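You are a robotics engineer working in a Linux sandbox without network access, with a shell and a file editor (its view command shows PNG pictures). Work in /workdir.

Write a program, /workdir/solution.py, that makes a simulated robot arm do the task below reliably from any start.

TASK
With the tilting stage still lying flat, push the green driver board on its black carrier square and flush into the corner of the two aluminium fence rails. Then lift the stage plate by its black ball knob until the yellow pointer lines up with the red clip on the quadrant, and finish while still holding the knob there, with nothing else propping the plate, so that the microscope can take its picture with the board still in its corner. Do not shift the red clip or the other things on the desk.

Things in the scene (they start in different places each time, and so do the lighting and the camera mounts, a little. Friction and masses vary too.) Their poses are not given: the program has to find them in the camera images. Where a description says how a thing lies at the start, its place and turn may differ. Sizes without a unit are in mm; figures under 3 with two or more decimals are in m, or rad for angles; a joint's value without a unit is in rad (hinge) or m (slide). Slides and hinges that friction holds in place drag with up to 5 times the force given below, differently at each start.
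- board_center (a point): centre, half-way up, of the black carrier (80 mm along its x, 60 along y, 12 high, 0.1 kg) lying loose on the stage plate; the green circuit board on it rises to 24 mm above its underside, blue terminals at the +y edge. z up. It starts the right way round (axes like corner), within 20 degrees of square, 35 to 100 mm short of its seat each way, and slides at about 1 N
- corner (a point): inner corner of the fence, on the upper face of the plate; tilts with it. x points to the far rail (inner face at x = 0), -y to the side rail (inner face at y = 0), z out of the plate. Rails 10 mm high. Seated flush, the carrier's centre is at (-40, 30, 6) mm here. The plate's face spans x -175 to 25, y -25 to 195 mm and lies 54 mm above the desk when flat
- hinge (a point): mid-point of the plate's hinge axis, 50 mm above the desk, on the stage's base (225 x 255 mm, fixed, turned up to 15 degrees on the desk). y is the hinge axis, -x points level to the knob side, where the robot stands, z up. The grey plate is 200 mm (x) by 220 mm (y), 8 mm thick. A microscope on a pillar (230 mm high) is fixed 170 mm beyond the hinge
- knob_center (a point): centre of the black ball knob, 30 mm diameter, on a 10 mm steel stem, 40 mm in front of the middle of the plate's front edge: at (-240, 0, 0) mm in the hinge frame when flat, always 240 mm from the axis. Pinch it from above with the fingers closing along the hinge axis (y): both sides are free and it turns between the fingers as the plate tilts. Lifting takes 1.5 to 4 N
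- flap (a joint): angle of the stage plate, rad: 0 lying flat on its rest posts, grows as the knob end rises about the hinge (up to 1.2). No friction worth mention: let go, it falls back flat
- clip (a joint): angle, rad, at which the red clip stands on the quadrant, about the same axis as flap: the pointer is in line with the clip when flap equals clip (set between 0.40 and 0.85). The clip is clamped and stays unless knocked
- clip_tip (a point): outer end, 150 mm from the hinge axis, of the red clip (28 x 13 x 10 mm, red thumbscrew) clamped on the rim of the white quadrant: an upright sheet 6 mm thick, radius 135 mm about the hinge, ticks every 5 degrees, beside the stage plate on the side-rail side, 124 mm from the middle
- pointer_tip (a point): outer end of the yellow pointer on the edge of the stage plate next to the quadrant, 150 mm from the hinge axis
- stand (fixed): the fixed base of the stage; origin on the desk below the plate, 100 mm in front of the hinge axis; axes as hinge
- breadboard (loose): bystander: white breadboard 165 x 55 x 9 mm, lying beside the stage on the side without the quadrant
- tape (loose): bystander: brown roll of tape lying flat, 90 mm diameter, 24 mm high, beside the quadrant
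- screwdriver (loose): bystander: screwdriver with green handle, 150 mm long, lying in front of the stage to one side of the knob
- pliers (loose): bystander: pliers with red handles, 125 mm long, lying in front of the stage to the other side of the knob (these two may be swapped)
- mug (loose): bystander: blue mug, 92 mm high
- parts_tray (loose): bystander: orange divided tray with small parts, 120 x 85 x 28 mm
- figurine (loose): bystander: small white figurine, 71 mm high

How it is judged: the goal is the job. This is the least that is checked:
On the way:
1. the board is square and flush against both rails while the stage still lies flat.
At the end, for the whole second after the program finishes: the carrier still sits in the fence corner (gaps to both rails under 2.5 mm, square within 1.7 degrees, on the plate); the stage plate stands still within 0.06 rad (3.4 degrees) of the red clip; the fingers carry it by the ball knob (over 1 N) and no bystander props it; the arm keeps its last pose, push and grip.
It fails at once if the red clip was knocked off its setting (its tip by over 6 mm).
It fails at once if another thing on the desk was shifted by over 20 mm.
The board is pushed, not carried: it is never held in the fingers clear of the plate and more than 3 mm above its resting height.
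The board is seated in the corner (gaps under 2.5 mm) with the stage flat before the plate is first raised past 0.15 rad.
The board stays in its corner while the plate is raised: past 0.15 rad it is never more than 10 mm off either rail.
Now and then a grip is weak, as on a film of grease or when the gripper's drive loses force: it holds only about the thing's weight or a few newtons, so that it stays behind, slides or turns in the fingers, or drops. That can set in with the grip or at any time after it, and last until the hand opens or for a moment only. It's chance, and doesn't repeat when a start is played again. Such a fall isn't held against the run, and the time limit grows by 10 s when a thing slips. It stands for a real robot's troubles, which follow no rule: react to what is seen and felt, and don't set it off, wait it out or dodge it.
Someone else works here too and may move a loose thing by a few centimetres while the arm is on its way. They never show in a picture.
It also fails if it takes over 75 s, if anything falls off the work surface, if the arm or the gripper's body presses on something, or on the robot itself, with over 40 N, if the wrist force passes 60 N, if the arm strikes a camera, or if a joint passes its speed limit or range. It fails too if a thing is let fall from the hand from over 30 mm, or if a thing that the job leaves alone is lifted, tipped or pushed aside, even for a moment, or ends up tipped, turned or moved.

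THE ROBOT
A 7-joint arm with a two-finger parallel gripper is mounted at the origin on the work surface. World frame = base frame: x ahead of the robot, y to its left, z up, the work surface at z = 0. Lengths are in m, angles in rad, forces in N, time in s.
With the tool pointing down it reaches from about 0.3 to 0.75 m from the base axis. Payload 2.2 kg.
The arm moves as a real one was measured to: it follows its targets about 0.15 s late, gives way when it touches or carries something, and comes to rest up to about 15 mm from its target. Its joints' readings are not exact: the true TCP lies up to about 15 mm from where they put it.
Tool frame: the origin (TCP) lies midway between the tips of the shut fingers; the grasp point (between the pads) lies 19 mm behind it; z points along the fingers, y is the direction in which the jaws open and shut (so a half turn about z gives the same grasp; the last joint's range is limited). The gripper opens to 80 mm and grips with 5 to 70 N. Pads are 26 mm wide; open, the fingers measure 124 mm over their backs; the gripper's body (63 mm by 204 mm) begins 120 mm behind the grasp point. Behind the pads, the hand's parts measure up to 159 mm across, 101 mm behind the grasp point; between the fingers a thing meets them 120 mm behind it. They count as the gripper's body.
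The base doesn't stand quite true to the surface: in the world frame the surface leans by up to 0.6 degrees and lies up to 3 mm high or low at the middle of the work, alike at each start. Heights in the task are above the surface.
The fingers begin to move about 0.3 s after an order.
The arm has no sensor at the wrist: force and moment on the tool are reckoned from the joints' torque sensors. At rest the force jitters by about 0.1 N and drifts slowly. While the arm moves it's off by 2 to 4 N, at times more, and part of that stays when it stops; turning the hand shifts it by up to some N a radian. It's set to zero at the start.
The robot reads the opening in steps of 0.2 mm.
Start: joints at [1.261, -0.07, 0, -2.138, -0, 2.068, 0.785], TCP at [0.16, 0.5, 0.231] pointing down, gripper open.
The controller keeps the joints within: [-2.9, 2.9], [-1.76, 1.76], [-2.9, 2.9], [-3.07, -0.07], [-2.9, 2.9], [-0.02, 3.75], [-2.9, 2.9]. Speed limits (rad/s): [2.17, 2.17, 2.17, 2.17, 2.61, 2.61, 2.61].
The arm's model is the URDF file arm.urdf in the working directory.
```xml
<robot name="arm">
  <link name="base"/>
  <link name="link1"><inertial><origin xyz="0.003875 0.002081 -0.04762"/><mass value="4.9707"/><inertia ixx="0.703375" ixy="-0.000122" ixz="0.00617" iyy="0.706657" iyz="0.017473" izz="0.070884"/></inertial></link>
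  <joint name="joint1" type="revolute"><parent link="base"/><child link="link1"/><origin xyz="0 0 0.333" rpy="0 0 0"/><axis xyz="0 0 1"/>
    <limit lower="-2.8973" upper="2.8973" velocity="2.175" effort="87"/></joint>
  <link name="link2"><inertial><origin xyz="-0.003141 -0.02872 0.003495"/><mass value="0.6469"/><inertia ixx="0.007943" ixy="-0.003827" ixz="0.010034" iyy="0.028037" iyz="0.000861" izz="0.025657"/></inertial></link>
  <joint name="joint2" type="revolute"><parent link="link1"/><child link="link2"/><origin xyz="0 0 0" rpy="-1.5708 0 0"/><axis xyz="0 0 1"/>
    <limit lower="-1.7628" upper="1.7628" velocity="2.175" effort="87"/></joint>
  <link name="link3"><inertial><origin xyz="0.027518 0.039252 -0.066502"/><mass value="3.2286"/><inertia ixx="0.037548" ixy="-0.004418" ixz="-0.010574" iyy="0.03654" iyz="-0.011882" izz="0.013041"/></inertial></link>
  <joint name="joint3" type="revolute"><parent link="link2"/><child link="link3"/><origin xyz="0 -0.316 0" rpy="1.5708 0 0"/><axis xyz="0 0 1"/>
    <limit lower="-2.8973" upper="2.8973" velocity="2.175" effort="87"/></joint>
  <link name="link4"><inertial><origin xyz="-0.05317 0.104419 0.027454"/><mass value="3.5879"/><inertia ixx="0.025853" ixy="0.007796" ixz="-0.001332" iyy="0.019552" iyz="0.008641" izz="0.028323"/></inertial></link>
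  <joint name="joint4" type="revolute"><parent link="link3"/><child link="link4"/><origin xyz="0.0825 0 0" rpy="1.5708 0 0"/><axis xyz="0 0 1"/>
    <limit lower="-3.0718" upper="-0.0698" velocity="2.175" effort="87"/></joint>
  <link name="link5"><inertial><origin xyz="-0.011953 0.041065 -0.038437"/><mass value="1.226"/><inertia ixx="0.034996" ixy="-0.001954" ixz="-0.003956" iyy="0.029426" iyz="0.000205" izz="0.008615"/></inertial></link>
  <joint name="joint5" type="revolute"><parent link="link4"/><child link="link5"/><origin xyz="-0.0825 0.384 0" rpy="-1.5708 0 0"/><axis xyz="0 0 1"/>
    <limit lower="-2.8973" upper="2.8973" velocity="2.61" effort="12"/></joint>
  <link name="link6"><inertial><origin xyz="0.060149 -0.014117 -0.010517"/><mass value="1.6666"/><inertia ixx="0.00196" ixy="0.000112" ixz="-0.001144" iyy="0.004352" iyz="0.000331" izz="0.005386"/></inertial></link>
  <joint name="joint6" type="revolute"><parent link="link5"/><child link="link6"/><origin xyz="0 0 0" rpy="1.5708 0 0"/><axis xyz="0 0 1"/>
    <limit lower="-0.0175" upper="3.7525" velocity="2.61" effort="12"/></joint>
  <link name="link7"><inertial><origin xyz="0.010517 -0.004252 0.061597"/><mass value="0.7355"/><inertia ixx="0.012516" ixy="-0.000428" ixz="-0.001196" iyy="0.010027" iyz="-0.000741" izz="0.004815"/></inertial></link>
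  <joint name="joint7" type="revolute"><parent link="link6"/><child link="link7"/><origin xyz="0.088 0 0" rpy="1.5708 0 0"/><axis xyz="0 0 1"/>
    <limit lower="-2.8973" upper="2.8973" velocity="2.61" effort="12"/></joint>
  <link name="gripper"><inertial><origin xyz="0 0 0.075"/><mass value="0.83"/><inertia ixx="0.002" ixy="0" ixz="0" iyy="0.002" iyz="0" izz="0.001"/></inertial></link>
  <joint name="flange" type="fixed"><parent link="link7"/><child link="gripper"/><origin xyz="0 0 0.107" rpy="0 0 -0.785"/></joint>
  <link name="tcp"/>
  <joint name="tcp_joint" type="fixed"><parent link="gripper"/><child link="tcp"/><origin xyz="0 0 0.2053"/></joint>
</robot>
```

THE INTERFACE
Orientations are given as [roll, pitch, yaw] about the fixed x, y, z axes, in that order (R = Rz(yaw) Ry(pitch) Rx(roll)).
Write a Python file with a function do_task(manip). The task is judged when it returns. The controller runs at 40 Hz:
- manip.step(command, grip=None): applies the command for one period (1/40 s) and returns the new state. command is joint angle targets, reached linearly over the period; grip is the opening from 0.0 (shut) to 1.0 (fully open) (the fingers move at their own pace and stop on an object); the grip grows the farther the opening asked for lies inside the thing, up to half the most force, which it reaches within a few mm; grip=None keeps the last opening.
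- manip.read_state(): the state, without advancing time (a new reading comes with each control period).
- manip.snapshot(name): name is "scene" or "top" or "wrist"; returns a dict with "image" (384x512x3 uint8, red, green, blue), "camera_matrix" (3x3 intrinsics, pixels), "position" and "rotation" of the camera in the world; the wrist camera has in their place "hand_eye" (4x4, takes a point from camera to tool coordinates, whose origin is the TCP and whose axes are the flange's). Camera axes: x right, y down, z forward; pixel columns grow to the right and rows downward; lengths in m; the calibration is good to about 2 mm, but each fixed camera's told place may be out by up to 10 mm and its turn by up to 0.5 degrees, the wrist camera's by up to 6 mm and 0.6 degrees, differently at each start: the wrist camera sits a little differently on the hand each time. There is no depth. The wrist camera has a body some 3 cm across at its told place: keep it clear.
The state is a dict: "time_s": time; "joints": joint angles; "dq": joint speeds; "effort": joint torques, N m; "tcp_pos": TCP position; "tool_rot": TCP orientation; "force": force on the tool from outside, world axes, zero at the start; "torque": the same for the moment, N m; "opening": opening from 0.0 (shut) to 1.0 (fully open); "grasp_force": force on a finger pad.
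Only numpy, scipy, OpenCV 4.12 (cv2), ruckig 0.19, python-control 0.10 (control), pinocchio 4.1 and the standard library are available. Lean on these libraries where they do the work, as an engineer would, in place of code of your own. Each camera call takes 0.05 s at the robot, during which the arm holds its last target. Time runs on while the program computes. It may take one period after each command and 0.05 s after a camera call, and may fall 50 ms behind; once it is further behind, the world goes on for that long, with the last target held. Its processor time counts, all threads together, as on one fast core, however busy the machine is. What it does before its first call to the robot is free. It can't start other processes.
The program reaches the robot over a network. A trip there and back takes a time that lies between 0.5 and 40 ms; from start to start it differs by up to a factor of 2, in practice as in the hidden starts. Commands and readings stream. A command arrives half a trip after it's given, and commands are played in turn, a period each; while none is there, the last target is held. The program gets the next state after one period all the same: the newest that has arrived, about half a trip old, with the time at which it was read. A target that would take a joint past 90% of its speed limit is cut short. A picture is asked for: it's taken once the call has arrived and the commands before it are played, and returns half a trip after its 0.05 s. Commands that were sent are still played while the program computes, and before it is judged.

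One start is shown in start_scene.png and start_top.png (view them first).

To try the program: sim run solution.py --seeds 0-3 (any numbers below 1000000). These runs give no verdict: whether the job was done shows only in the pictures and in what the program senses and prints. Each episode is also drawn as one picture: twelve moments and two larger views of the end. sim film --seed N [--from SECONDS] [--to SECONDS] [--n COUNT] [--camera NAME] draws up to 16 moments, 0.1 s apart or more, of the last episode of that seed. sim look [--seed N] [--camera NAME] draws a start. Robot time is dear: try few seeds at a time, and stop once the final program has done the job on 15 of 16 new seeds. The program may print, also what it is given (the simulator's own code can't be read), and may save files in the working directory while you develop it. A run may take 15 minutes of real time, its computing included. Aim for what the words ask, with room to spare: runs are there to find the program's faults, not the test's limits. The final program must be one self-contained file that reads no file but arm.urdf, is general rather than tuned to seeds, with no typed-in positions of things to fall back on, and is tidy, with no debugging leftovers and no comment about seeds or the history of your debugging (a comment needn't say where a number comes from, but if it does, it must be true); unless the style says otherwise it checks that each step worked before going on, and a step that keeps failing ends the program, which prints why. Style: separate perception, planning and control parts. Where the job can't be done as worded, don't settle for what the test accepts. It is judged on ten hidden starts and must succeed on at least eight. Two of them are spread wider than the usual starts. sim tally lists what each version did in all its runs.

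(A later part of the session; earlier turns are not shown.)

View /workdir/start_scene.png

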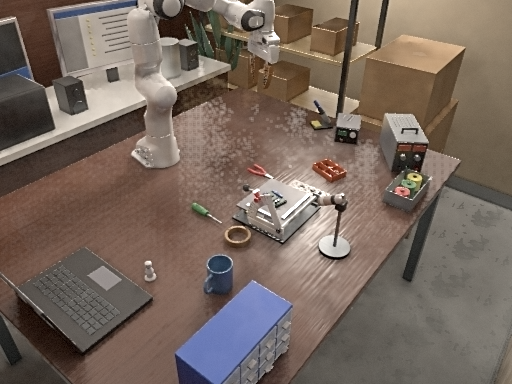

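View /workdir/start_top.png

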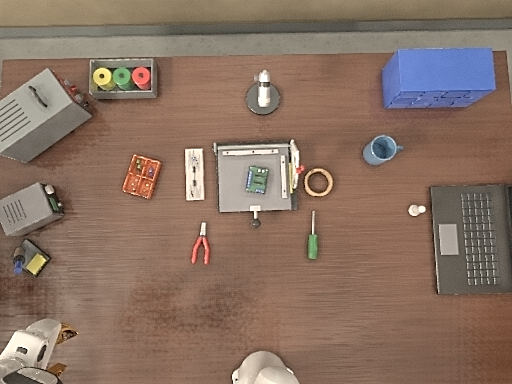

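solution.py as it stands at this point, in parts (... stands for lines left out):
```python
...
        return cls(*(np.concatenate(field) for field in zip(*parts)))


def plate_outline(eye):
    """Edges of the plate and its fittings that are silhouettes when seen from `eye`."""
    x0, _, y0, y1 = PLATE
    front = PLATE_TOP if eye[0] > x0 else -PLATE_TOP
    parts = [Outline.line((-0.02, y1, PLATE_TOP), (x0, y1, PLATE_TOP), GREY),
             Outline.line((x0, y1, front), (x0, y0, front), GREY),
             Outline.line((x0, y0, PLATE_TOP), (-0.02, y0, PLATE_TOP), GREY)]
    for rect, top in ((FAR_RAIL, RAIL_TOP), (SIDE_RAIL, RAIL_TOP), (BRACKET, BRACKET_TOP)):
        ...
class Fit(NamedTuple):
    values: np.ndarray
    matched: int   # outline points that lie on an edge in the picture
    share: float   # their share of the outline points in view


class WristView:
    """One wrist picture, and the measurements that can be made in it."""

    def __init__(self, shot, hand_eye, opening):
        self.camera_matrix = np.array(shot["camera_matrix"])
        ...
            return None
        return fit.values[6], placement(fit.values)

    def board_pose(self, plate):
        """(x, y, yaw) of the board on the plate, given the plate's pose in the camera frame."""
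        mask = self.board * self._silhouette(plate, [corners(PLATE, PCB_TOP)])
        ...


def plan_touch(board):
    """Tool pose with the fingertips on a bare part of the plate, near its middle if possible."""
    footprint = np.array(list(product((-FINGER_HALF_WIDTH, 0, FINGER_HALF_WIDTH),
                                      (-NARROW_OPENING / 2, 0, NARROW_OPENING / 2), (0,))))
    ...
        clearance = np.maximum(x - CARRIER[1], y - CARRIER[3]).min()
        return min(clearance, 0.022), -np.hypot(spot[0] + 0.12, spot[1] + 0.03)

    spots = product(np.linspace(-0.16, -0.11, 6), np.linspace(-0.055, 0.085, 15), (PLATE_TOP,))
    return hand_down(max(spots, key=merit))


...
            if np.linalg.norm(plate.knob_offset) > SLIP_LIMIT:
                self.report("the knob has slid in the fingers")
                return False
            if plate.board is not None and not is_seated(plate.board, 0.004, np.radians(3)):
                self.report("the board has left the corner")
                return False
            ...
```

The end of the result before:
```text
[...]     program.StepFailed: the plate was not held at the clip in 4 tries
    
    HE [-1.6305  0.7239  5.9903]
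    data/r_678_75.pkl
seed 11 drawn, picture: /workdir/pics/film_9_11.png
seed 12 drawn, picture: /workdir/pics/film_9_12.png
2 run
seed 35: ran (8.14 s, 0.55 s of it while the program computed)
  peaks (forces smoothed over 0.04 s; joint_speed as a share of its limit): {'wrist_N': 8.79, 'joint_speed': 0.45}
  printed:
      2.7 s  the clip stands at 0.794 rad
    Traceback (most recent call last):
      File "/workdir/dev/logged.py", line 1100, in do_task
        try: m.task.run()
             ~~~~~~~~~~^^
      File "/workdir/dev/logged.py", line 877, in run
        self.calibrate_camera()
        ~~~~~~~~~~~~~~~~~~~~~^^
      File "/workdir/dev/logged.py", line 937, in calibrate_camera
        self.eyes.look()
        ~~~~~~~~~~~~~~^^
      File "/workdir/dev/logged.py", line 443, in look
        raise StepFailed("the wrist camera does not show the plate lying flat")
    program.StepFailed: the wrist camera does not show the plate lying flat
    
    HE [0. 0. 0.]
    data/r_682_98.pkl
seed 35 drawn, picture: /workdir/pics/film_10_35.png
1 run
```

```bash
cd /workdir; python3 dev/show.py data/r_682_98.pkl; cp z0.png z1.png; python3 dev/show.py data/r_678_75.pkl | grep flap; python3 -c "
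import cv2;cv2.imwrite('y0.png',cv2.resize(cv2.imread('z0.png')[768:1152,:1024],None,fx=2,fy=2))"; python3 dev/show.py data/r_652_-114.pkl
```

View /workdir/z1.png

View /workdir/y0.png

View /workdir/z0.png

```text
2.8 S [685.1   89.22  50.49] [-0.34 -0.52 14.37] tcp [-100.06  -36.01  189.03] (368, 0.9) B [-126.9   -14.81   15.43] (127, 0.99) 0.7939469618601938
4.6 S [669.26  93.38  51.23] [-0.06 -0.79 14.5 ] tcp [-126.26   47.73   49.55] (91, 0.57) B [-109.19  -15.76   16.  ] (107, 0.98) None
6.3 fail (52, 1.0)
6.4 fail (52, 1.0)
6.6 fail (52, 1.0)
30.8 flap 0.5486330469690699 0.5359921367296853 (124, 0.7) the board is 5.3 mm off the far rail, -1.0 mm off the side rail, 0.1 degrees off square (27, 0.84) (array([  3.03,  -1.68, -14.94]), 'clip-flap', np.float64(-0.004043576102126134))
43.0 flap 0.5471733040378688 0.5388610503551465 (151, 0.84) the board is 4.4 mm off the far rail, -0.4 mm off the side rail, 0.3 degrees off square (17, 0.53) (array([  3.42,  -0.74, -14.91]), 'clip-flap', np.float64(0.003185486196537579))
55.1 flap 0.5476079728005568 0.5387087616906973 (153, 0.85) the board is 4.4 mm off the far rail, -0.3 mm off the side rail, 0.3 degrees off square (30, 0.94) (array([  3.32,  -0.59, -14.77]), 'clip-flap', np.float64(0.003019252023530705))
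67.3 flap 0.5509555134401634 0.5634844443610412 (152, 0.83) the board is 5.1 mm off the far rail, -1.3 mm off the side rail, -0.1 degrees off square (31, 0.91) (array([  4.06,   0.53, -15.91]), 'clip-flap', np.float64(0.015000809524613246))
3.0 S [ 668.65 -126.09   51.99] [ -1.33  -0.69 -12.2 ] tcp [-118.83  -40.86  187.29] (376, 0.89) B [-125.47   40.46  -13.92] (119, 0.94) 0.511225913034438
4.6 S [ 669.05 -118.47   51.35] [ -1.16  -0.47 -11.83] tcp [-126.28  -42.24   50.6 ] (297, 0.88) B [-125.62   40.53  -13.98] (108, 0.96) 0.5114431410930947
6.5 S [ 668.92 -116.05   51.52] [ -0.96  -0.57 -11.62] tcp [-125.77  -37.84    3.97] (187, 0.81) B [-125.18   40.96  -14.46] (102, 0.96) None
8.3 S [ 670.09 -120.45   52.52] [ -1.07  -0.65 -11.91] tcp [-132.33  -17.61   98.83] (284, 0.9) B [-125.46   40.71  -13.96] (113, 0.95) 0.5124958815449829
10.7 S [ 671.31 -117.49   53.35] [ -0.49  -0.58 -11.87] tcp [-115.25   89.77   46.69] (165, 0.9) B [-125.5    40.5   -13.92] (125, 0.98) None
17.1 S [ 668.12 -118.01   51.67] [ -0.44  -0.29 -11.81] tcp [-123.08    2.28   51.65] (280, 0.84) B [-124.11  -55.17   -0.06] (122, 0.95) None
19.2 S [ 668.84 -116.32   51.21] [ -0.85  -0.44 -11.86] tcp [-186.51  -58.24   48.96] (147, 0.74) B [-124.13  -55.01    0.15] (127, 0.99) 0.5028156062721152
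24.8 S [ 668.21 -118.4    50.85] [ -1.09  -0.48 -11.79] tcp [-130.15  -57.72   50.55] (235, 0.85) B [-64.85 -55.18   0.09] (121, 0.95) 0.5159692724636561
26.2 S [ 671.61 -111.94   55.92] [ -1.44  -0.89 -11.8 ] tcp [-222.46   -7.93   66.5 ] (212, 0.88) B None (0, 0.0) 0.5212277968735546
31.2 flap 0.4862953853733559 0.47999459616088674 (160, 0.88) the board is 3.3 mm off the far rail, -0.6 mm off the side rail, 0.1 degrees off square (34, 1.0) (array([  2.56,   0.  , -15.92]), 'clip-flap', np.float64(0.011011797118210986))
32.0 flap 0.5158979981070002 0.50972806117648 (157, 0.84) the board is 4.0 mm off the far rail, 0.3 mm off the side rail, 0.8 degrees off square (38, 1.0) (array([  2.7 ,   0.24, -15.76]), 'clip-flap', 8.4)
32.5 flap 0.5158607032233026 0.5096679426639728 (158, 0.85) the board is 4.0 mm off the far rail, 0.4 mm off the side rail, 0.8 degrees off square (38, 1.0) (array([  2.7 ,   0.29, -15.77]), 'clip-flap', 8.4)
```

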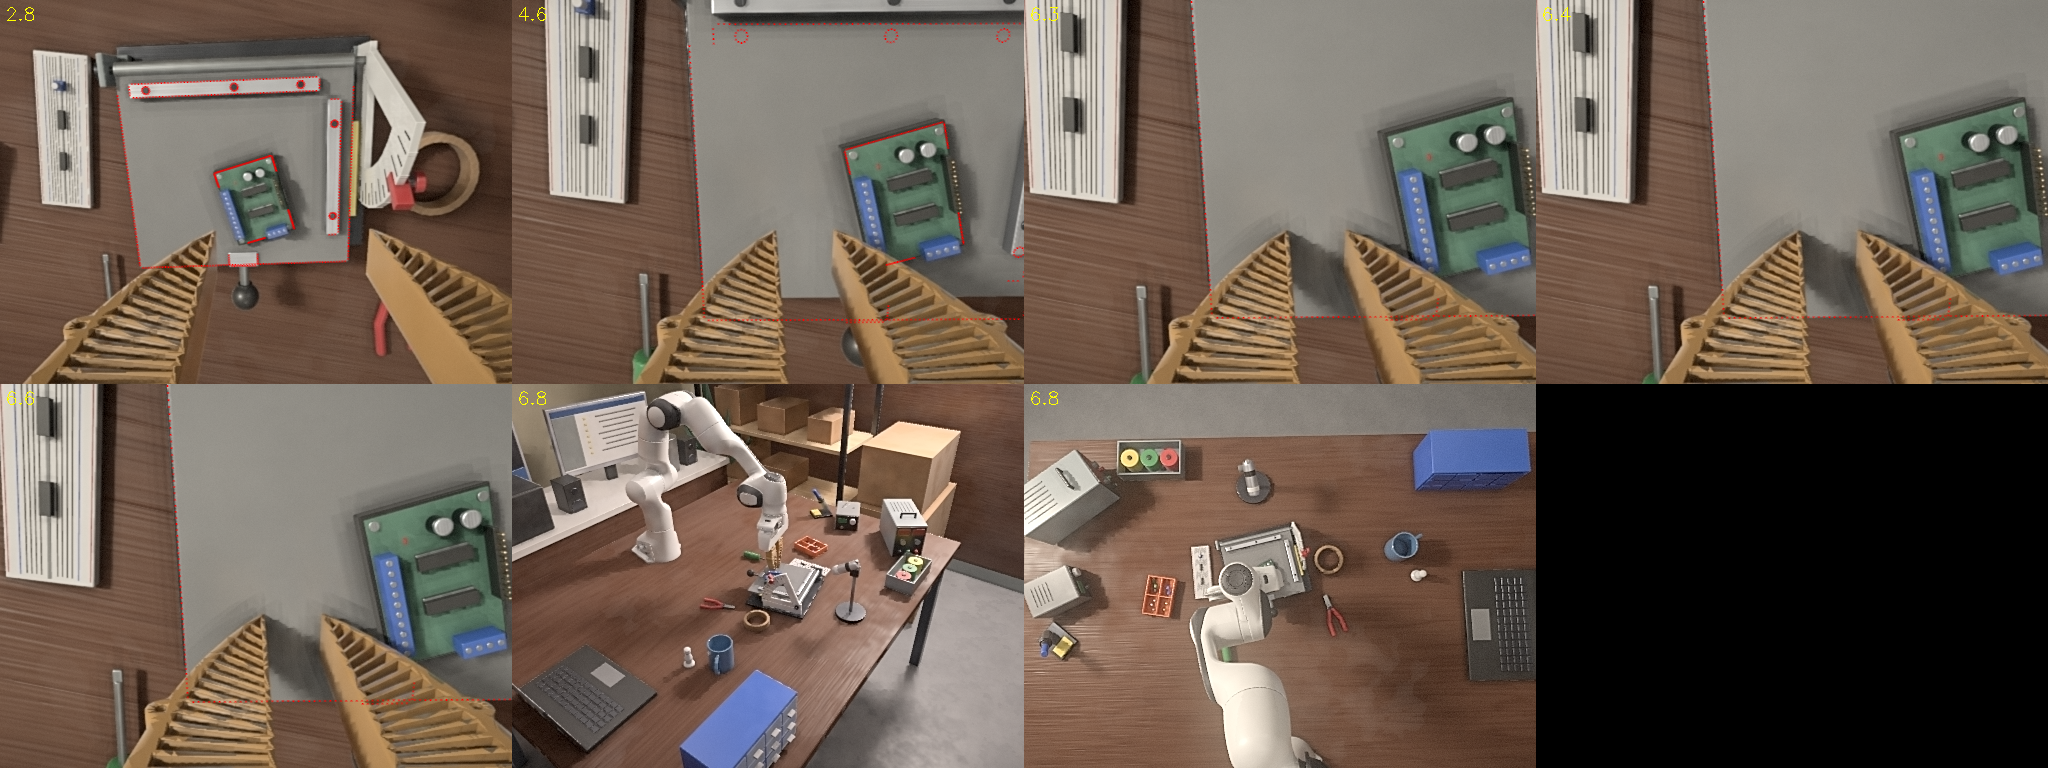

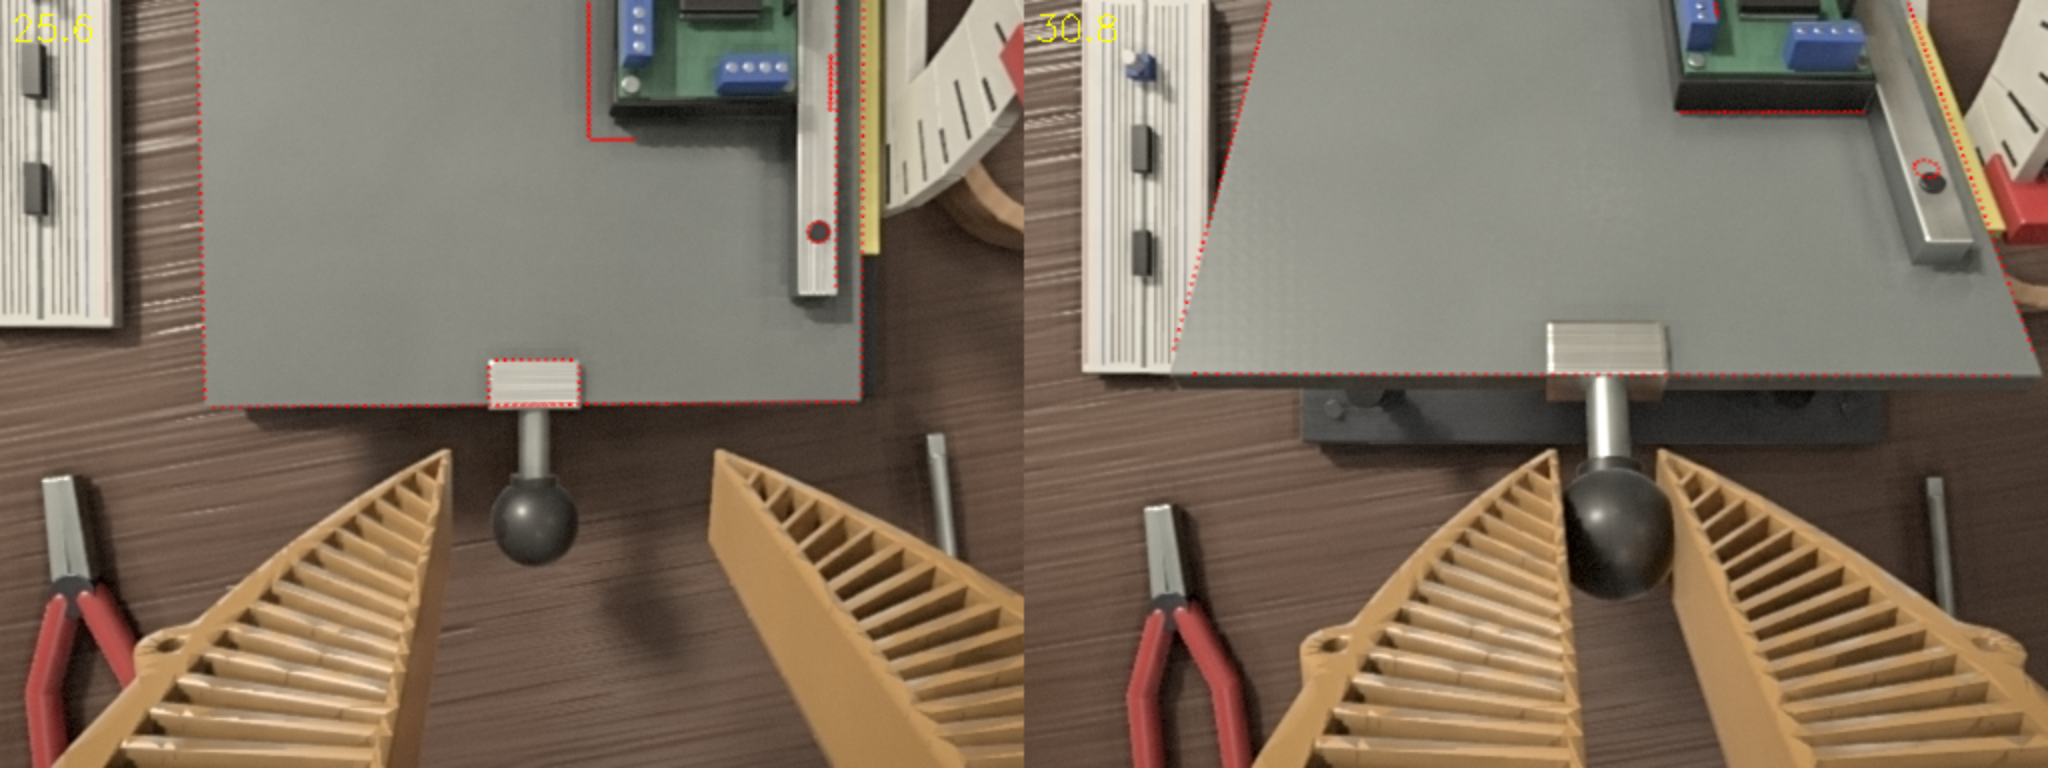

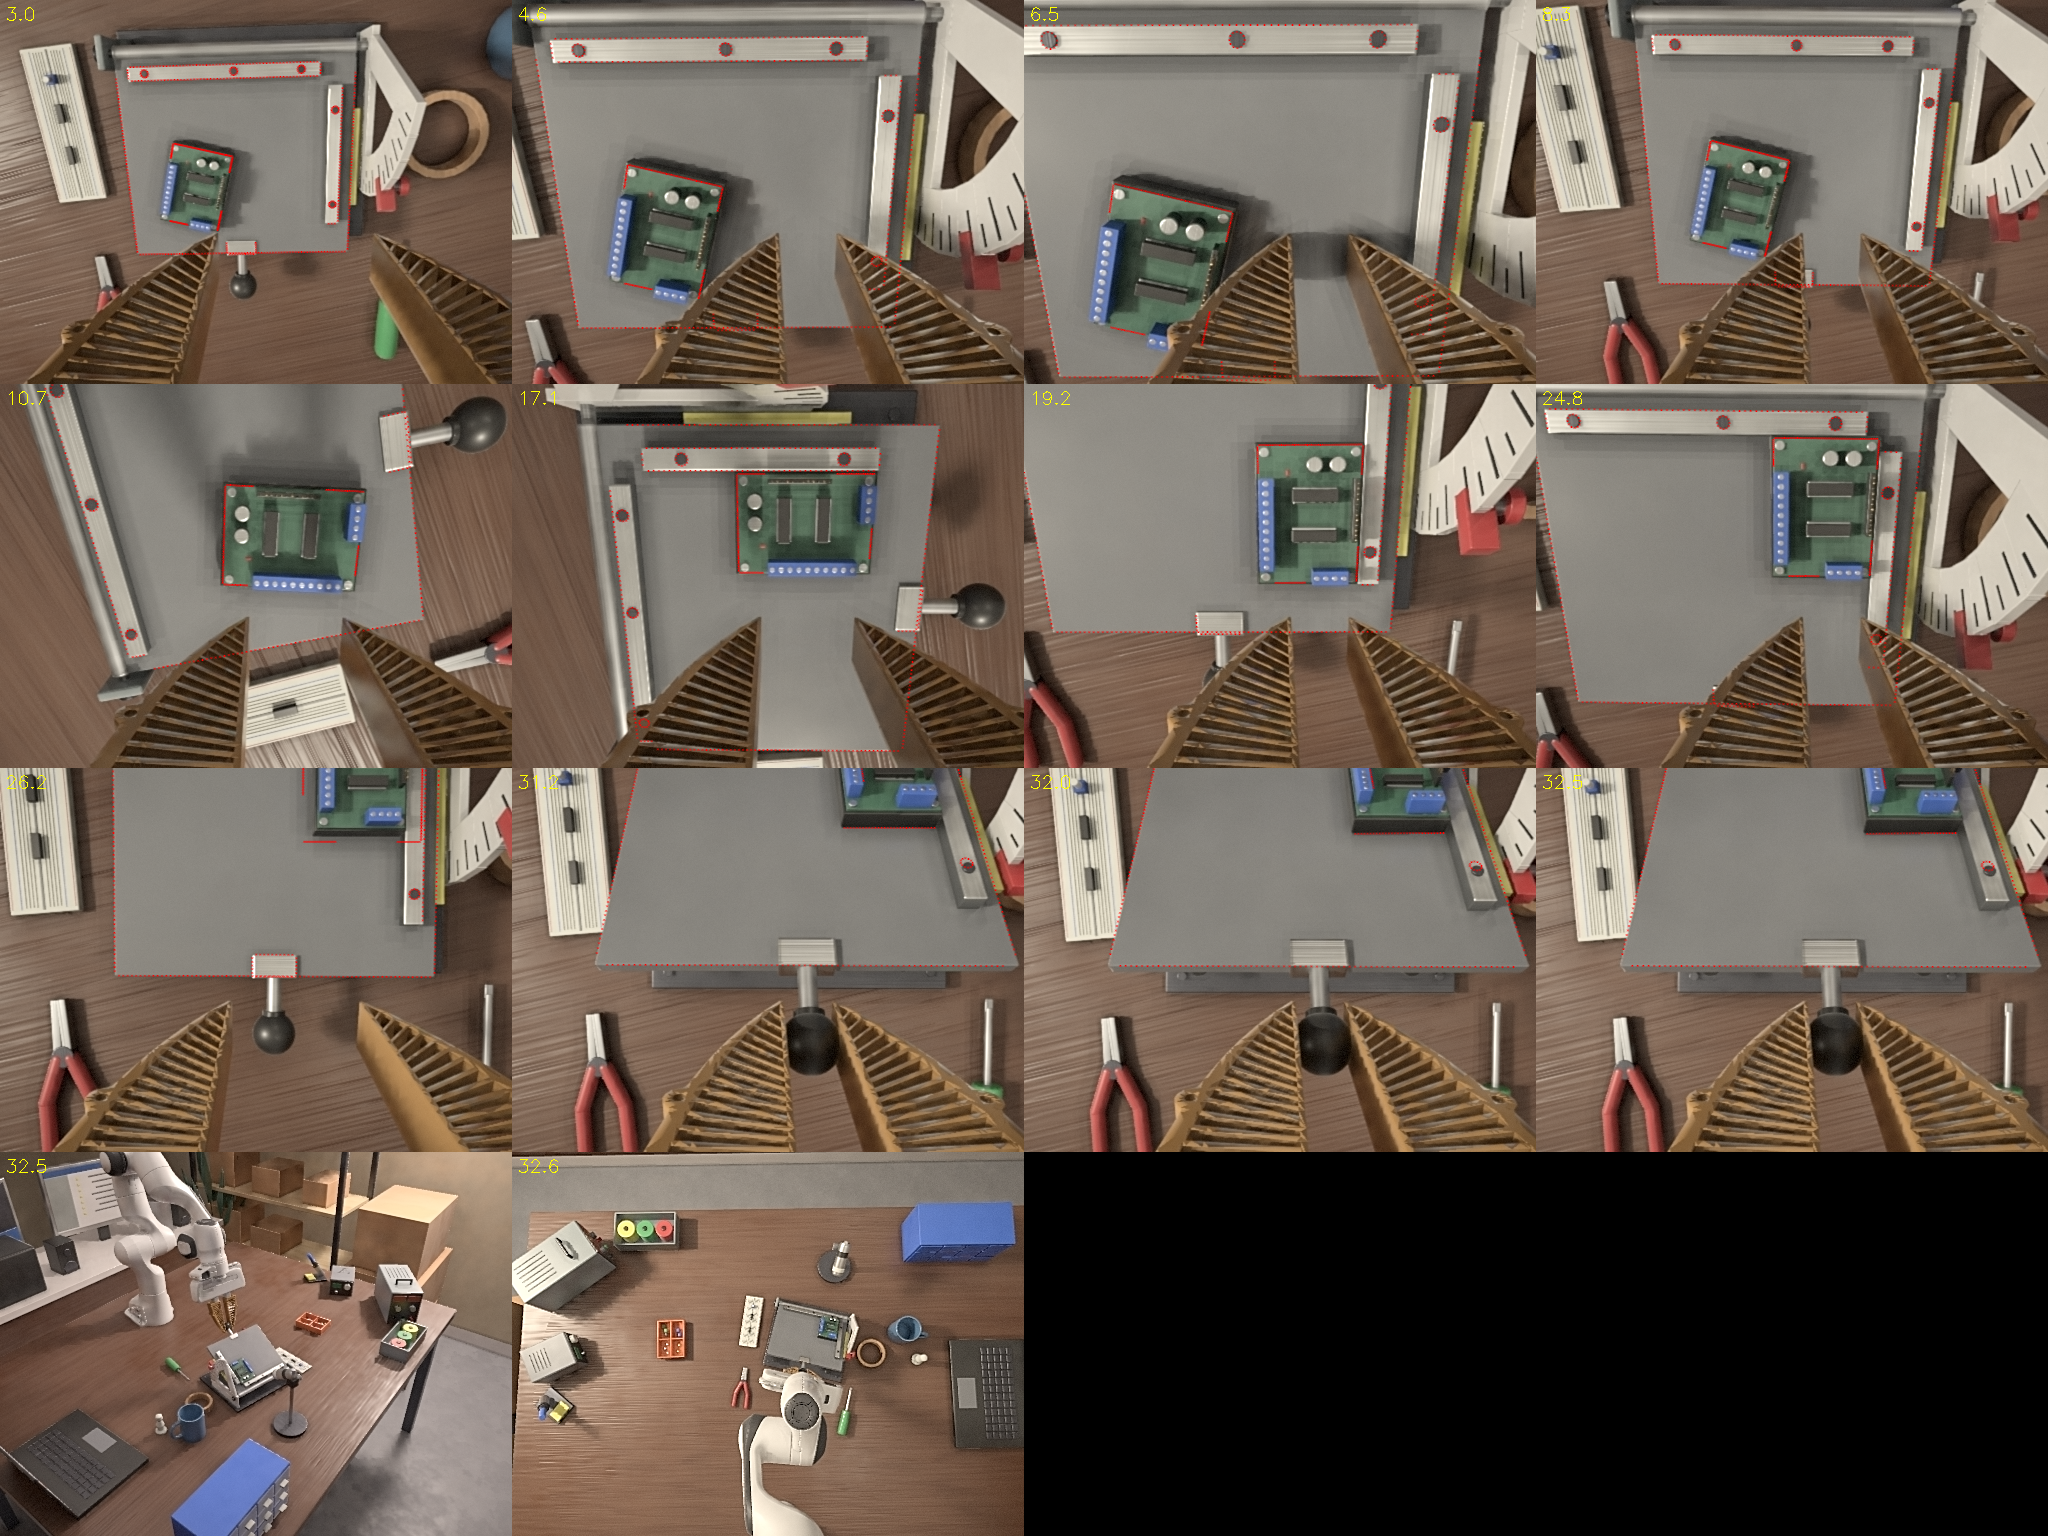

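```bash
cd /workdir; python3 - <<'E'
s=open('solution.py').read()
def rep(a,b,n=1):
    global s
    assert s.count(a)==n,a
    s=s.replace(a,b)
def between(a,b,new):
    global s
    i=s.index(a);j=s.index(b,i) if b else len(s);s=s[:i]+new+s[j:]
rep('def plate_outline(eye):','def plate_outline(eye, front=PLATE_TOP):')
rep('''seen from `eye`."""
''','''seen from `eye`.

    `front` is the height at which the front edge is taken.
    """
''')
rep('    front = PLATE_TOP if eye[0] > x0 else -PLATE_TOP\n','')
rep('count=12','count=20')
between('        if rough:\n','    def board_pose','''        if rough:
            searches = [(np.arange(-0.044, 0.045, 0.004), (-0.012, 0, 0.012), (-0.03, 0, 0.03))]
        else:
            searches = [(np.arange(-far, far + 0.001, 0.002), (0,), (0,)) for far in (0.006, 0.014)]
        spread = np.repeat((0.02, 0.03) if rough else (0.004, 0.008), 3)
        fits = []
        for level, heights, yaws in searches:
            guesses = list(product(level, level, heights, (0,), (0,), yaws))
            start = self._best_guess(outline, placement, guesses, self.clear)
            fits.append(self._fit(outline, placement, start, spread, self.clear))
        fit = max(fits, key=Fit.merit)
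        return placement(fit.values) if fit.matched > 60 and fit.share > 0.5 else None

    def tilted_plate(self, stage, expected_flap):
        """Flap angle and the plate's pose in the camera frame, given the stage's pose there."""
        def placement(x):
            return stage @ pose(x[:3], x[3:6]) @ plate_frame(x[6])

        expected = np.r_[np.zeros(6), expected_flap]
        spread = np.array([0.003, 0.005, 0.003, 0.015, 0.002, 0.015, 1.0])
        eye = np.linalg.inv(placement(expected))[:3, 3]
        board = raised_board_outline()
        board = board._replace(points=transform(board_frame(SEAT), board.points))
        level = np.arange(-0.004, 0.005, 0.002)
        flaps = expected_flap + np.arange(-0.08, 0.05, 0.01)
        guesses = list(product(level, level, (0,), (0,), (0,), (0,), flaps))
        fits = []
        for front in (PLATE_TOP, -PLATE_TOP):  # the light decides which front edge stands out
            outline = Outline.join([plate_outline(eye, front), board])
            # Tilted, the rails mirror the room and need not be brighter than the plate.
            outline = Outline(*(field[outline.cues != BRIGHT] for field in outline))
            start = self._best_guess(outline, placement, guesses, self.clear)
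            fits.append(self._fit(outline, placement, start, spread, self.clear, expected))
        fit = max(fits, key=Fit.merit)
        if fit.matched < 60 or fit.share < 0.55:
            return None
        return fit.values[6], placement(fit.values)

''')
rep('''outline points in view

''','''outline points in view

    def merit(self):
        return self.matched * self.share

''')
rep('"""Tool pose with the fingertips on a bare part of the plate, near its middle if possible."""','"""Tool pose with the fingertips on a bare part of the plate and a rail well in view."""')
between('    spots = product(','    return hand_down(max','''    spots = [*product((-0.12, -0.11), np.linspace(-0.055, -0.025, 4), (PLATE_TOP,)),
             *product((-0.085, -0.070, -0.055), np.linspace(0.025, 0.075, 6), (PLATE_TOP,))]
''')
rep('(-0.085, -0.070, -0.055)','(-0.085, -0.072, -0.060)')
rep('is_seated(plate.board, 0.004, np.radians(3))','is_seated(plate.board, 0.006, np.radians(4))')
open('solution.py','w').write(s)
E
for f in data/r_*; do echo $f; python3 dev/show.py $f | sed 's/np.float64//; s/the board is//' | cut -c1-190; done
```

```text
data/r_652_-114.pkl
3.0 S [ 668.65 -126.11   51.87] [ -1.29  -0.64 -12.2 ] tcp [-118.98  -40.7   187.35] (416, 0.9) B [-125.48   40.49  -13.92] (119, 0.94) 0.5094365493222018
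4.6 S [ 669.05 -118.48   51.36] [ -1.15  -0.47 -11.82] tcp [-126.29  -42.21   50.6 ] (328, 0.89) B [-125.62   40.54  -13.98] (108, 0.96) 0.5114533293557649
6.5 S [ 668.94 -116.14   51.41] [ -0.95  -0.53 -11.66] tcp [-125.79  -37.83    4.01] (204, 0.77) B [-125.26   40.98  -14.43] (101, 0.95) None
8.3 S [ 670.08 -120.47   52.58] [ -1.08  -0.66 -11.92] tcp [-132.31  -17.63   98.79] (324, 0.91) B [-125.45   40.71  -13.96] (113, 0.95) 0.5127847498312447
10.7 S [ 671.35 -117.53   53.22] [ -0.45  -0.52 -11.86] tcp [-115.34   89.84   46.64] (181, 0.89) B [-125.56   40.55  -13.92] (125, 0.98) None
17.1 S [ 668.16 -118.05   51.57] [ -0.45  -0.24 -11.82] tcp [-123.18    2.3    51.63] (305, 0.84) B [-124.16  -55.16   -0.05] (122, 0.95) None
19.2 S [ 668.8  -116.34   51.32] [ -0.85  -0.48 -11.86] tcp [-186.44  -58.24   48.98] (154, 0.75) B [-124.08  -55.      0.16] (127, 0.99) 0.5032403268686511
24.8 S [ 668.22 -118.42   50.86] [ -1.07  -0.48 -11.78] tcp [-130.17  -57.68   50.56] (265, 0.86) B [-64.87 -55.16   0.09] (121, 0.95) 0.5152959669237424
26.2 S [ 671.62 -111.91   55.91] [ -1.47  -0.88 -11.79] tcp [-222.48   -7.97   66.46] (221, 0.89) B None (0, 0.0) 0.5208751568482706
31.2 flap 0.4862953853733559 0.47577427706100317 (152, 0.68)  -0.2 mm off the far rail, -0.4 mm off the side rail, 0.1 degrees off square (34, 1.0) (array([ -0.44,   0.12, -18.05]), 'clip-fl
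32.0 flap 0.5158979981070002 0.5065206986594252 (196, 0.83)  0.2 mm off the far rail, 0.5 mm off the side rail, 0.8 degrees off square (38, 1.0) (array([ -0.41,   0.3 , -18.32]), 'clip-flap'
32.5 flap 0.5158607032233026 0.5064486815989765 (197, 0.84)  0.2 mm off the far rail, 0.5 mm off the side rail, 0.8 degrees off square (38, 1.0) (array([ -0.42,   0.26, -18.3 ]), 'clip-flap'
data/r_678_75.pkl
2.8 S [689.03  62.4   53.44] [-0.14 -0.97 -8.04] tcp [-111.26  -34.51  186.98] (408, 0.9) B [-119.41   -0.97  -14.49] (119, 0.93) 0.5647148607764605
4.5 S [690.74  68.25  55.  ] [-0.02 -1.19 -7.82] tcp [-119.59   69.58   55.16] (141, 0.99) B None (33, 0.33) None
6.6 S [689.99  69.61  55.18] [-0.01 -1.14 -7.63] tcp [-117.11   74.8     3.82] (93, 0.85) B None (7, 0.12) None
8.7 S [688.65  66.89  54.09] [-0.2  -1.01 -7.79] tcp [-129.31  -17.36   99.  ] (316, 0.9) B [-119.44   -1.11  -14.27] (106, 0.92) 0.5644115202208525
10.9 S [690.15  67.44  55.31] [-0.15 -1.5  -7.67] tcp [-113.17   55.08   49.03] (180, 0.91) B [-119.6    -1.04  -14.52] (128, 1.0) None
16.5 S [688.29  67.61  54.71] [-0.15 -1.42 -7.65] tcp [-118.17    0.74   50.53] (320, 0.88) B [-118.01  -54.99    0.08] (125, 0.98) None
18.6 S [686.74  70.47  54.64] [ 0.13 -1.11 -7.62] tcp [-178.85  -58.08   47.7 ] (131, 0.73) B [-117.85  -55.      0.22] (123, 0.96) 0.5598281724939168
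24.2 S [686.48  67.98  53.19] [-0.13 -0.87 -7.68] tcp [-129.7   -56.78   51.19] (251, 0.88) B [-64.97 -55.04   0.07] (118, 0.92) 0.5646210162969776
25.6 S [688.44  76.36  56.57] [-0.13 -1.01 -7.42] tcp [-221.33   -9.78   67.33] (217, 0.9) B None (0, 0.0) 0.5765170541050901
30.8 flap 0.5486330469690699 0.5620114313440553 (155, 0.68)  0.1 mm off the far rail, -1.3 mm off the side rail, -0.0 degrees off square (30, 0.88) (array([  0.59,   0.71, -19.86]), 'clip-fl
36.3 S [688.83  66.79  54.01] [-0.09 -0.95 -7.77] tcp [-131.12  -12.66  100.64] (316, 0.87) B [-64.81 -54.89   0.28] (122, 0.95) 0.5627626446963864
37.7 S [688.43  76.1   56.77] [-0.   -1.1  -7.45] tcp [-219.57   -8.66   68.11] (205, 0.84) B None (0, 0.0) None
43.0 flap 0.5471733040378688 0.5621056299934856 (135, 0.59)  0.3 mm off the far rail, -1.1 mm off the side rail, -0.4 degrees off square (32, 0.94) (array([  0.88,   0.54, -19.81]), 'clip-fl
48.5 S [688.83  66.8   54.07] [-0.11 -0.97 -7.77] tcp [-131.32  -12.4   100.54] (319, 0.88) B [-64.83 -54.86   0.16] (125, 0.98) 0.5623780158377899
49.9 S [688.41  76.06  56.92] [-0.04 -1.12 -7.46] tcp [-219.59   -8.64   67.96] (210, 0.86) B None (0, 0.0) None
55.1 flap 0.5476079728005568 0.5641533929913181 (128, 0.57)  0.3 mm off the far rail, -1.0 mm off the side rail, 0.2 degrees off square (32, 0.94) (array([  0.89,   0.5 , -19.87]), 'clip-fla
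60.6 S [688.82  66.83  54.08] [-0.09 -0.95 -7.75] tcp [-131.23  -12.69  100.65] (314, 0.86) B [-64.87 -54.85   0.19] (122, 0.95) 0.5618078287683143
62.0 S [688.43  76.1   56.81] [-0.01 -1.12 -7.44] tcp [-219.55   -8.66   68.16] (207, 0.85) B None (0, 0.0) None
67.3 flap 0.5509555134401634 0.5662741928668666 (170, 0.74)  0.1 mm off the far rail, -1.2 mm off the side rail, 0.1 degrees off square (31, 0.91) (array([  0.8 ,   0.5 , -19.89]), 'clip-fla
72.8 S [688.82  66.81  54.01] [-0.11 -0.93 -7.77] tcp [-131.33  -12.64  100.55] (317, 0.87) B [-64.8  -54.89   0.2 ] (121, 0.95) 0.5622783319658776
data/r_682_98.pkl
2.8 S [685.11  89.22  50.52] [-0.36 -0.53 14.37] tcp [-100.06  -36.07  189.  ] (408, 0.9) B [-126.9   -14.82   15.43] (127, 0.99) 0.794059781968675
4.6 fail (94, 0.5)
6.3 fail (46, 0.88)
6.4 fail (45, 0.85)
6.6 fail (45, 0.85)
data/r_695_-135.pkl
3.4 S [ 690.68 -145.94   51.86] [ -1.15  -0.55 -10.65] tcp [-96.57 -40.9  189.13] (403, 0.9) B [-111.96   28.46  -16.74] (110, 0.86) 0.6858918531130618
5.5 S [ 692.18 -140.46   52.79] [ -0.99  -0.56 -10.33] tcp [-116.82   -6.77  100.49] (368, 0.9) B [-111.86   28.69  -16.76] (111, 0.92) 0.6984919035430608
9.8 S [ 692.84 -139.38   54.45] [ -0.83  -0.62 -10.3 ] tcp [-91.86  79.37  47.28] (190, 0.91) B [-111.94   28.73  -16.78] (119, 0.93) None
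12.2 S [ 692.65 -137.8    53.45] [ -0.67  -0.55 -10.21] tcp [-95.33  77.96   3.96] (145, 0.81) B [-111.92   28.74  -16.75] (120, 0.94) None
18.8 S [ 691.25 -139.39   52.29] [ -0.66  -0.47 -10.28] tcp [-110.15    3.47   49.77] (340, 0.93) B [-112.11  -55.07   -0.02] (121, 0.95) None
21.8 S [ 690.75 -136.89   51.6 ] [ -0.88  -0.48 -10.38] tcp [-174.49  -58.95   49.94] (178, 0.79) B [-112.07  -54.91    0.19] (121, 0.95) 0.6847166431236892
28.1 S [ 690.3  -138.11   51.12] [ -0.87  -0.46 -10.21] tcp [-132.28  -56.05   48.77] (264, 0.87) B [-64.99 -54.98  -0.  ] (117, 0.91) 0.6906217697325436
30.5 S [ 693.79 -130.08   55.57] [ -1.24  -0.9  -10.11] tcp [-236.14   -7.76   47.41] (206, 0.91) B None (0, 0.0) None
32.7 S [ 693.04 -126.25   55.94] [-1.25 -0.88 -9.91] tcp [-231.71   -4.33  -20.03] (115, 0.78) B None (115, 0.78) None
34.1 S [ 693.46 -126.04   55.19] [-0.86 -0.83 -9.96] tcp [-235.23   -0.74  -16.75] (126, 0.9) B None (126, 0.9) None
37.0 flap 0.6910195792407378 0.674513888223372 (271, 0.78)  -0.6 mm off the far rail, -0.2 mm off the side rail, 0.2 degrees off square (54, 1.0) (array([ -0.81,   0.03, -17.33]), 'clip-flap
38.0 flap 0.6729501995238527 0.6569739516369587 (269, 0.78)  -0.4 mm off the far rail, -0.3 mm off the side rail, 0.2 degrees off square (54, 1.0) (array([ -0.82,  -0.13, -17.07]), 'clip-fla
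data/r_695_-55.pkl
3.0 S [707.24 -71.1   51.82] [ -0.52  -0.54 -10.38] tcp [-115.09  -33.87  187.73] (415, 0.91) B [-111.76    7.55  -12.19] (126, 0.98) 0.7530329362943722
4.6 S [706.06 -63.36  51.45] [-0.5  -0.43 -9.99] tcp [-159.02  -59.29   48.13] (171, 0.84) B [-111.94    7.64  -12.13] (127, 0.99) 0.7576836376265056
6.4 S [705.81 -61.48  51.42] [-0.77 -0.47 -9.75] tcp [-159.74  -55.71    4.11] (126, 0.89) B [-111.77    7.66  -12.37] (127, 0.99) None
8.3 S [708.05 -66.26  52.55] [ -0.63  -0.65 -10.13] tcp [-133.85  -16.46   97.22] (318, 0.9) B [-111.75    7.46  -12.14] (124, 0.97) 0.7683714735762088
11.3 S [708.82 -66.45  53.4 ] [ -0.42  -0.94 -10.1 ] tcp [-101.89   58.32   48.47] (166, 0.9) B [-111.91    7.63  -12.21] (125, 0.98) None
17.1 S [706.84 -66.28  52.45] [ -0.35  -0.88 -10.09] tcp [-109.9     0.81   51.17] (322, 0.88) B [-111.13  -55.13   -0.12] (122, 0.95) None
19.2 S [706.26 -62.69  52.22] [-0.48 -0.61 -9.98] tcp [-172.13  -58.88   47.52] (167, 0.81) B [-111.06  -54.98    0.05] (125, 0.98) 0.7579926176721251
24.6 S [705.78 -64.93  51.28] [-0.47 -0.47 -9.98] tcp [-130.22  -55.98   50.88] (261, 0.87) B [-65.   -54.35   0.15] (123, 0.96) 0.7599723853479619
26.0 S [709.32 -56.81  54.99] [-0.75 -0.69 -9.79] tcp [-222.7    -9.92   66.89] (198, 0.81) B None (0, 0.0) None
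32.0 S [708.34 -66.48  52.69] [ -0.57  -0.64 -10.12] tcp [-130.5   -10.03  100.03] (321, 0.88) B [-64.91 -54.25   0.15] (121, 0.95) 0.7707225844405381
33.4 S [709.45 -56.99  55.37] [-0.86 -0.86 -9.87] tcp [-220.46   -8.94   68.23] (202, 0.82) B None (0, 0.0) None
39.4 S [708.35 -66.45  52.76] [ -0.53  -0.69 -10.12] tcp [-130.57  -10.    100.15] (321, 0.88) B [-64.89 -54.16   0.2 ] (122, 0.95) 0.7691337628374373
40.8 S [709.44 -57.    55.55] [-0.87 -0.91 -9.87] tcp [-220.42   -9.04   68.11] (203, 0.83) B None (0, 0.0) None
46.8 S [708.37 -66.39  52.81] [ -0.58  -0.7  -10.11] tcp [-130.68  -10.12  100.18] (321, 0.88) B [-64.87 -54.21   0.11] (121, 0.95) 0.7703606380396995
48.2 S [709.44 -57.03  55.61] [-0.87 -0.93 -9.89] tcp [-220.4    -9.01   68.17] (203, 0.83) B None (0, 0.0) None
54.2 S [708.36 -66.4   52.77] [ -0.57  -0.67 -10.11] tcp [-130.73  -10.08  100.17] (321, 0.88) B [-64.87 -54.17   0.16] (123, 0.96) 0.7702029756677672
data/r_699_-136.pkl
3.3 S [ 701.54 -138.29   50.16] [-0.54  0.03  3.61] tcp [-103.19  -44.45  188.46] (396, 0.88) B [-126.93   10.87  -12.82] (104, 0.95) 0.70665082695245
4.9 S [ 701.15 -131.12   50.11] [-0.59 -0.02  4.02] tcp [-161.57  -58.34   55.21] (173, 0.82) B [-127.38   10.82  -12.78] (123, 0.96) 0.7063791954776639
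6.9 S [ 701.06 -128.99   50.72] [-0.64 -0.25  4.27] tcp [-160.46  -55.75    3.91] (124, 0.85) B [-127.05   10.93  -12.98] (111, 0.97) None
8.8 S [ 702.77 -133.18   51.35] [-0.62 -0.3   3.94] tcp [-131.56  -17.43   97.74] (314, 0.89) B [-127.     10.82  -12.75] (107, 0.96) 0.7144042277467987
11.1 S [ 705.56 -131.1    52.88] [-0.59 -0.59  4.05] tcp [-119.61   60.2    47.76] (158, 0.83) B [-127.36   11.04  -12.85] (127, 0.99) None
16.9 S [ 702.98 -131.97   51.93] [-0.59 -0.59  4.07] tcp [-124.33    1.56   51.22] (314, 0.87) B [-126.03  -55.02   -0.06] (125, 0.98) None
19.1 S [ 701.12 -129.53   52.38] [-0.64 -0.64  4.14] tcp [-186.46  -58.93   47.72] (149, 0.81) B [-125.97  -55.17    0.13] (124, 0.97) 0.7082631125458891
24.8 S [ 700.98 -132.17   50.48] [-0.61 -0.25  3.98] tcp [-129.08  -55.45   51.27] (252, 0.85) B [-64.64 -54.45   0.21] (123, 0.96) 0.7152722027798085
26.2 S [ 703.24 -126.17   53.4 ] [-1.19 -0.5   4.12] tcp [-222.23   -4.02   67.72] (217, 0.89) B None (0, 0.0) None
32.3 S [ 703.02 -133.1    51.71] [-0.65 -0.33  3.95] tcp [-129.6   -13.26   99.2 ] (313, 0.87) B [-64.7 -54.3   0.1] (117, 0.91) 0.7159368040162336
33.7 S [ 703.28 -126.09   53.49] [-1.22 -0.52  4.18] tcp [-221.09   -4.81   68.95] (224, 0.91) B None (0, 0.0) None
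39.8 S [ 703.01 -133.14   51.7 ] [-0.59 -0.34  3.96] tcp [-129.57  -13.1    99.37] (308, 0.85) B [-64.66 -54.25   0.07] (121, 0.95) 0.7148786235274713
41.2 S [ 703.26 -126.15   53.47] [-1.15 -0.53  4.18] tcp [-221.05   -4.87   68.96] (224, 0.91) B None (0, 0.0) None
47.3 S [ 703.   -133.17   51.6 ] [-0.53 -0.31  3.96] tcp [-129.65  -13.16   99.36] (310, 0.86) B [-64.69 -54.29   0.05] (121, 0.95) 0.7142874795115709
48.7 S [ 703.26 -126.21   53.35] [-1.1  -0.47  4.19] tcp [-221.09   -4.92   68.87] (221, 0.9) B None (0, 0.0) None
54.8 S [ 702.98 -133.18   51.66] [-0.54 -0.33  3.98] tcp [-129.53  -13.3    99.31] (309, 0.85) B [-64.74 -54.22   0.11] (119, 0.93) 0.7140637254545958
data/r_714_-5.pkl
2.9 S [723.54 -17.88  52.39] [-0.62 -0.7  -5.11] tcp [-109.5   -36.84  187.39] (409, 0.9) B [-128.13    7.98  -17.05] (97, 0.89) 0.7726001353109794
4.8 S [725.91 -10.47  55.07] [-0.53 -1.14 -4.91] tcp [-119.33   76.39   47.5 ] (126, 0.94) B None (9, 0.09) None
6.5 S [725.23  -8.99  55.31] [-0.42 -1.29 -4.85] tcp [-116.33   82.69    4.06] (95, 0.84) B None (0, 0.0) None
8.6 S [723.64 -12.66  53.59] [-0.53 -0.88 -4.83] tcp [-128.94  -15.19   98.79] (309, 0.9) B [-128.18    8.07  -16.97] (97, 0.93) 0.7756672611152222
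13.6 S [722.47 -11.27  54.18] [-0.59 -0.81 -4.8 ] tcp [-108.53   59.3    48.87] (149, 0.81) B [-128.38    7.83  -16.94] (120, 0.94) None
19.4 S [721.51 -11.17  53.39] [-0.42 -0.84 -4.7 ] tcp [-127.66    1.3    51.32] (324, 0.9) B [-129.41  -54.97    0.09] (120, 0.94) None
21.5 S [721.9   -9.03  52.52] [-0.21 -0.61 -4.73] tcp [-191.56  -57.95   48.59] (143, 0.76) B [-129.28  -54.9     0.33] (115, 0.9) 0.777465782558862
27.2 S [721.59 -11.45  51.8 ] [-0.38 -0.76 -4.77] tcp [-130.01  -54.35   51.19] (266, 0.88) B [-64.75 -52.56   0.08] (118, 0.92) 0.7759712604127639
29.3 S [721.17 -13.66  52.4 ] [-0.51 -0.81 -4.78] tcp [-64.77   1.95  47.88] (281, 0.86) B [-64.96 -52.47   0.06] (120, 0.94) None
33.7 S [721.17 -13.85  52.2 ] [-0.53 -0.68 -4.85] tcp [-62.69  -0.04  49.55] (286, 0.9) B [-65.27 -54.9    0.11] (117, 0.91) None
36.1 S [723.79  -4.05  56.15] [-0.55 -0.86 -4.59] tcp [-221.44  -10.19   65.97] (195, 0.81) B None (0, 0.0) None
42.1 S [723.81 -12.82  53.4 ] [-0.46 -0.73 -4.78] tcp [-130.75  -10.86  100.32] (308, 0.86) B [-65.16 -54.94   0.27] (116, 0.91) 0.7778731637854062
43.5 S [723.83  -4.08  56.33] [-0.6  -0.86 -4.54] tcp [-220.42   -8.13   67.66] (200, 0.83) B None (0, 0.0) None
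49.5 S [723.8  -12.84  53.53] [-0.41 -0.8  -4.78] tcp [-130.55  -10.82  100.56] (307, 0.86) B [-65.07 -54.86   0.16] (116, 0.91) 0.7775086698823985
50.9 S [723.83  -4.03  56.37] [-0.59 -0.89 -4.53] tcp [-220.48   -8.14   67.6 ] (199, 0.82) B None (0, 0.0) None
56.9 S [723.79 -12.83  53.51] [-0.4  -0.77 -4.78] tcp [-130.61  -10.88  100.49] (306, 0.85) B [-65.07 -54.89   0.07] (118, 0.92) 0.7766285305473465
58.3 S [723.83  -4.1   56.28] [-0.52 -0.87 -4.53] tcp [-220.5    -8.05   67.66] (197, 0.81) B None (0, 0.0) None
64.3 S [723.77 -12.86  53.53] [-0.4  -0.8  -4.79] tcp [-130.51  -10.98  100.48] (304, 0.85) B [-65.02 -54.87   0.16] (118, 0.92) 0.7772228461036631
```

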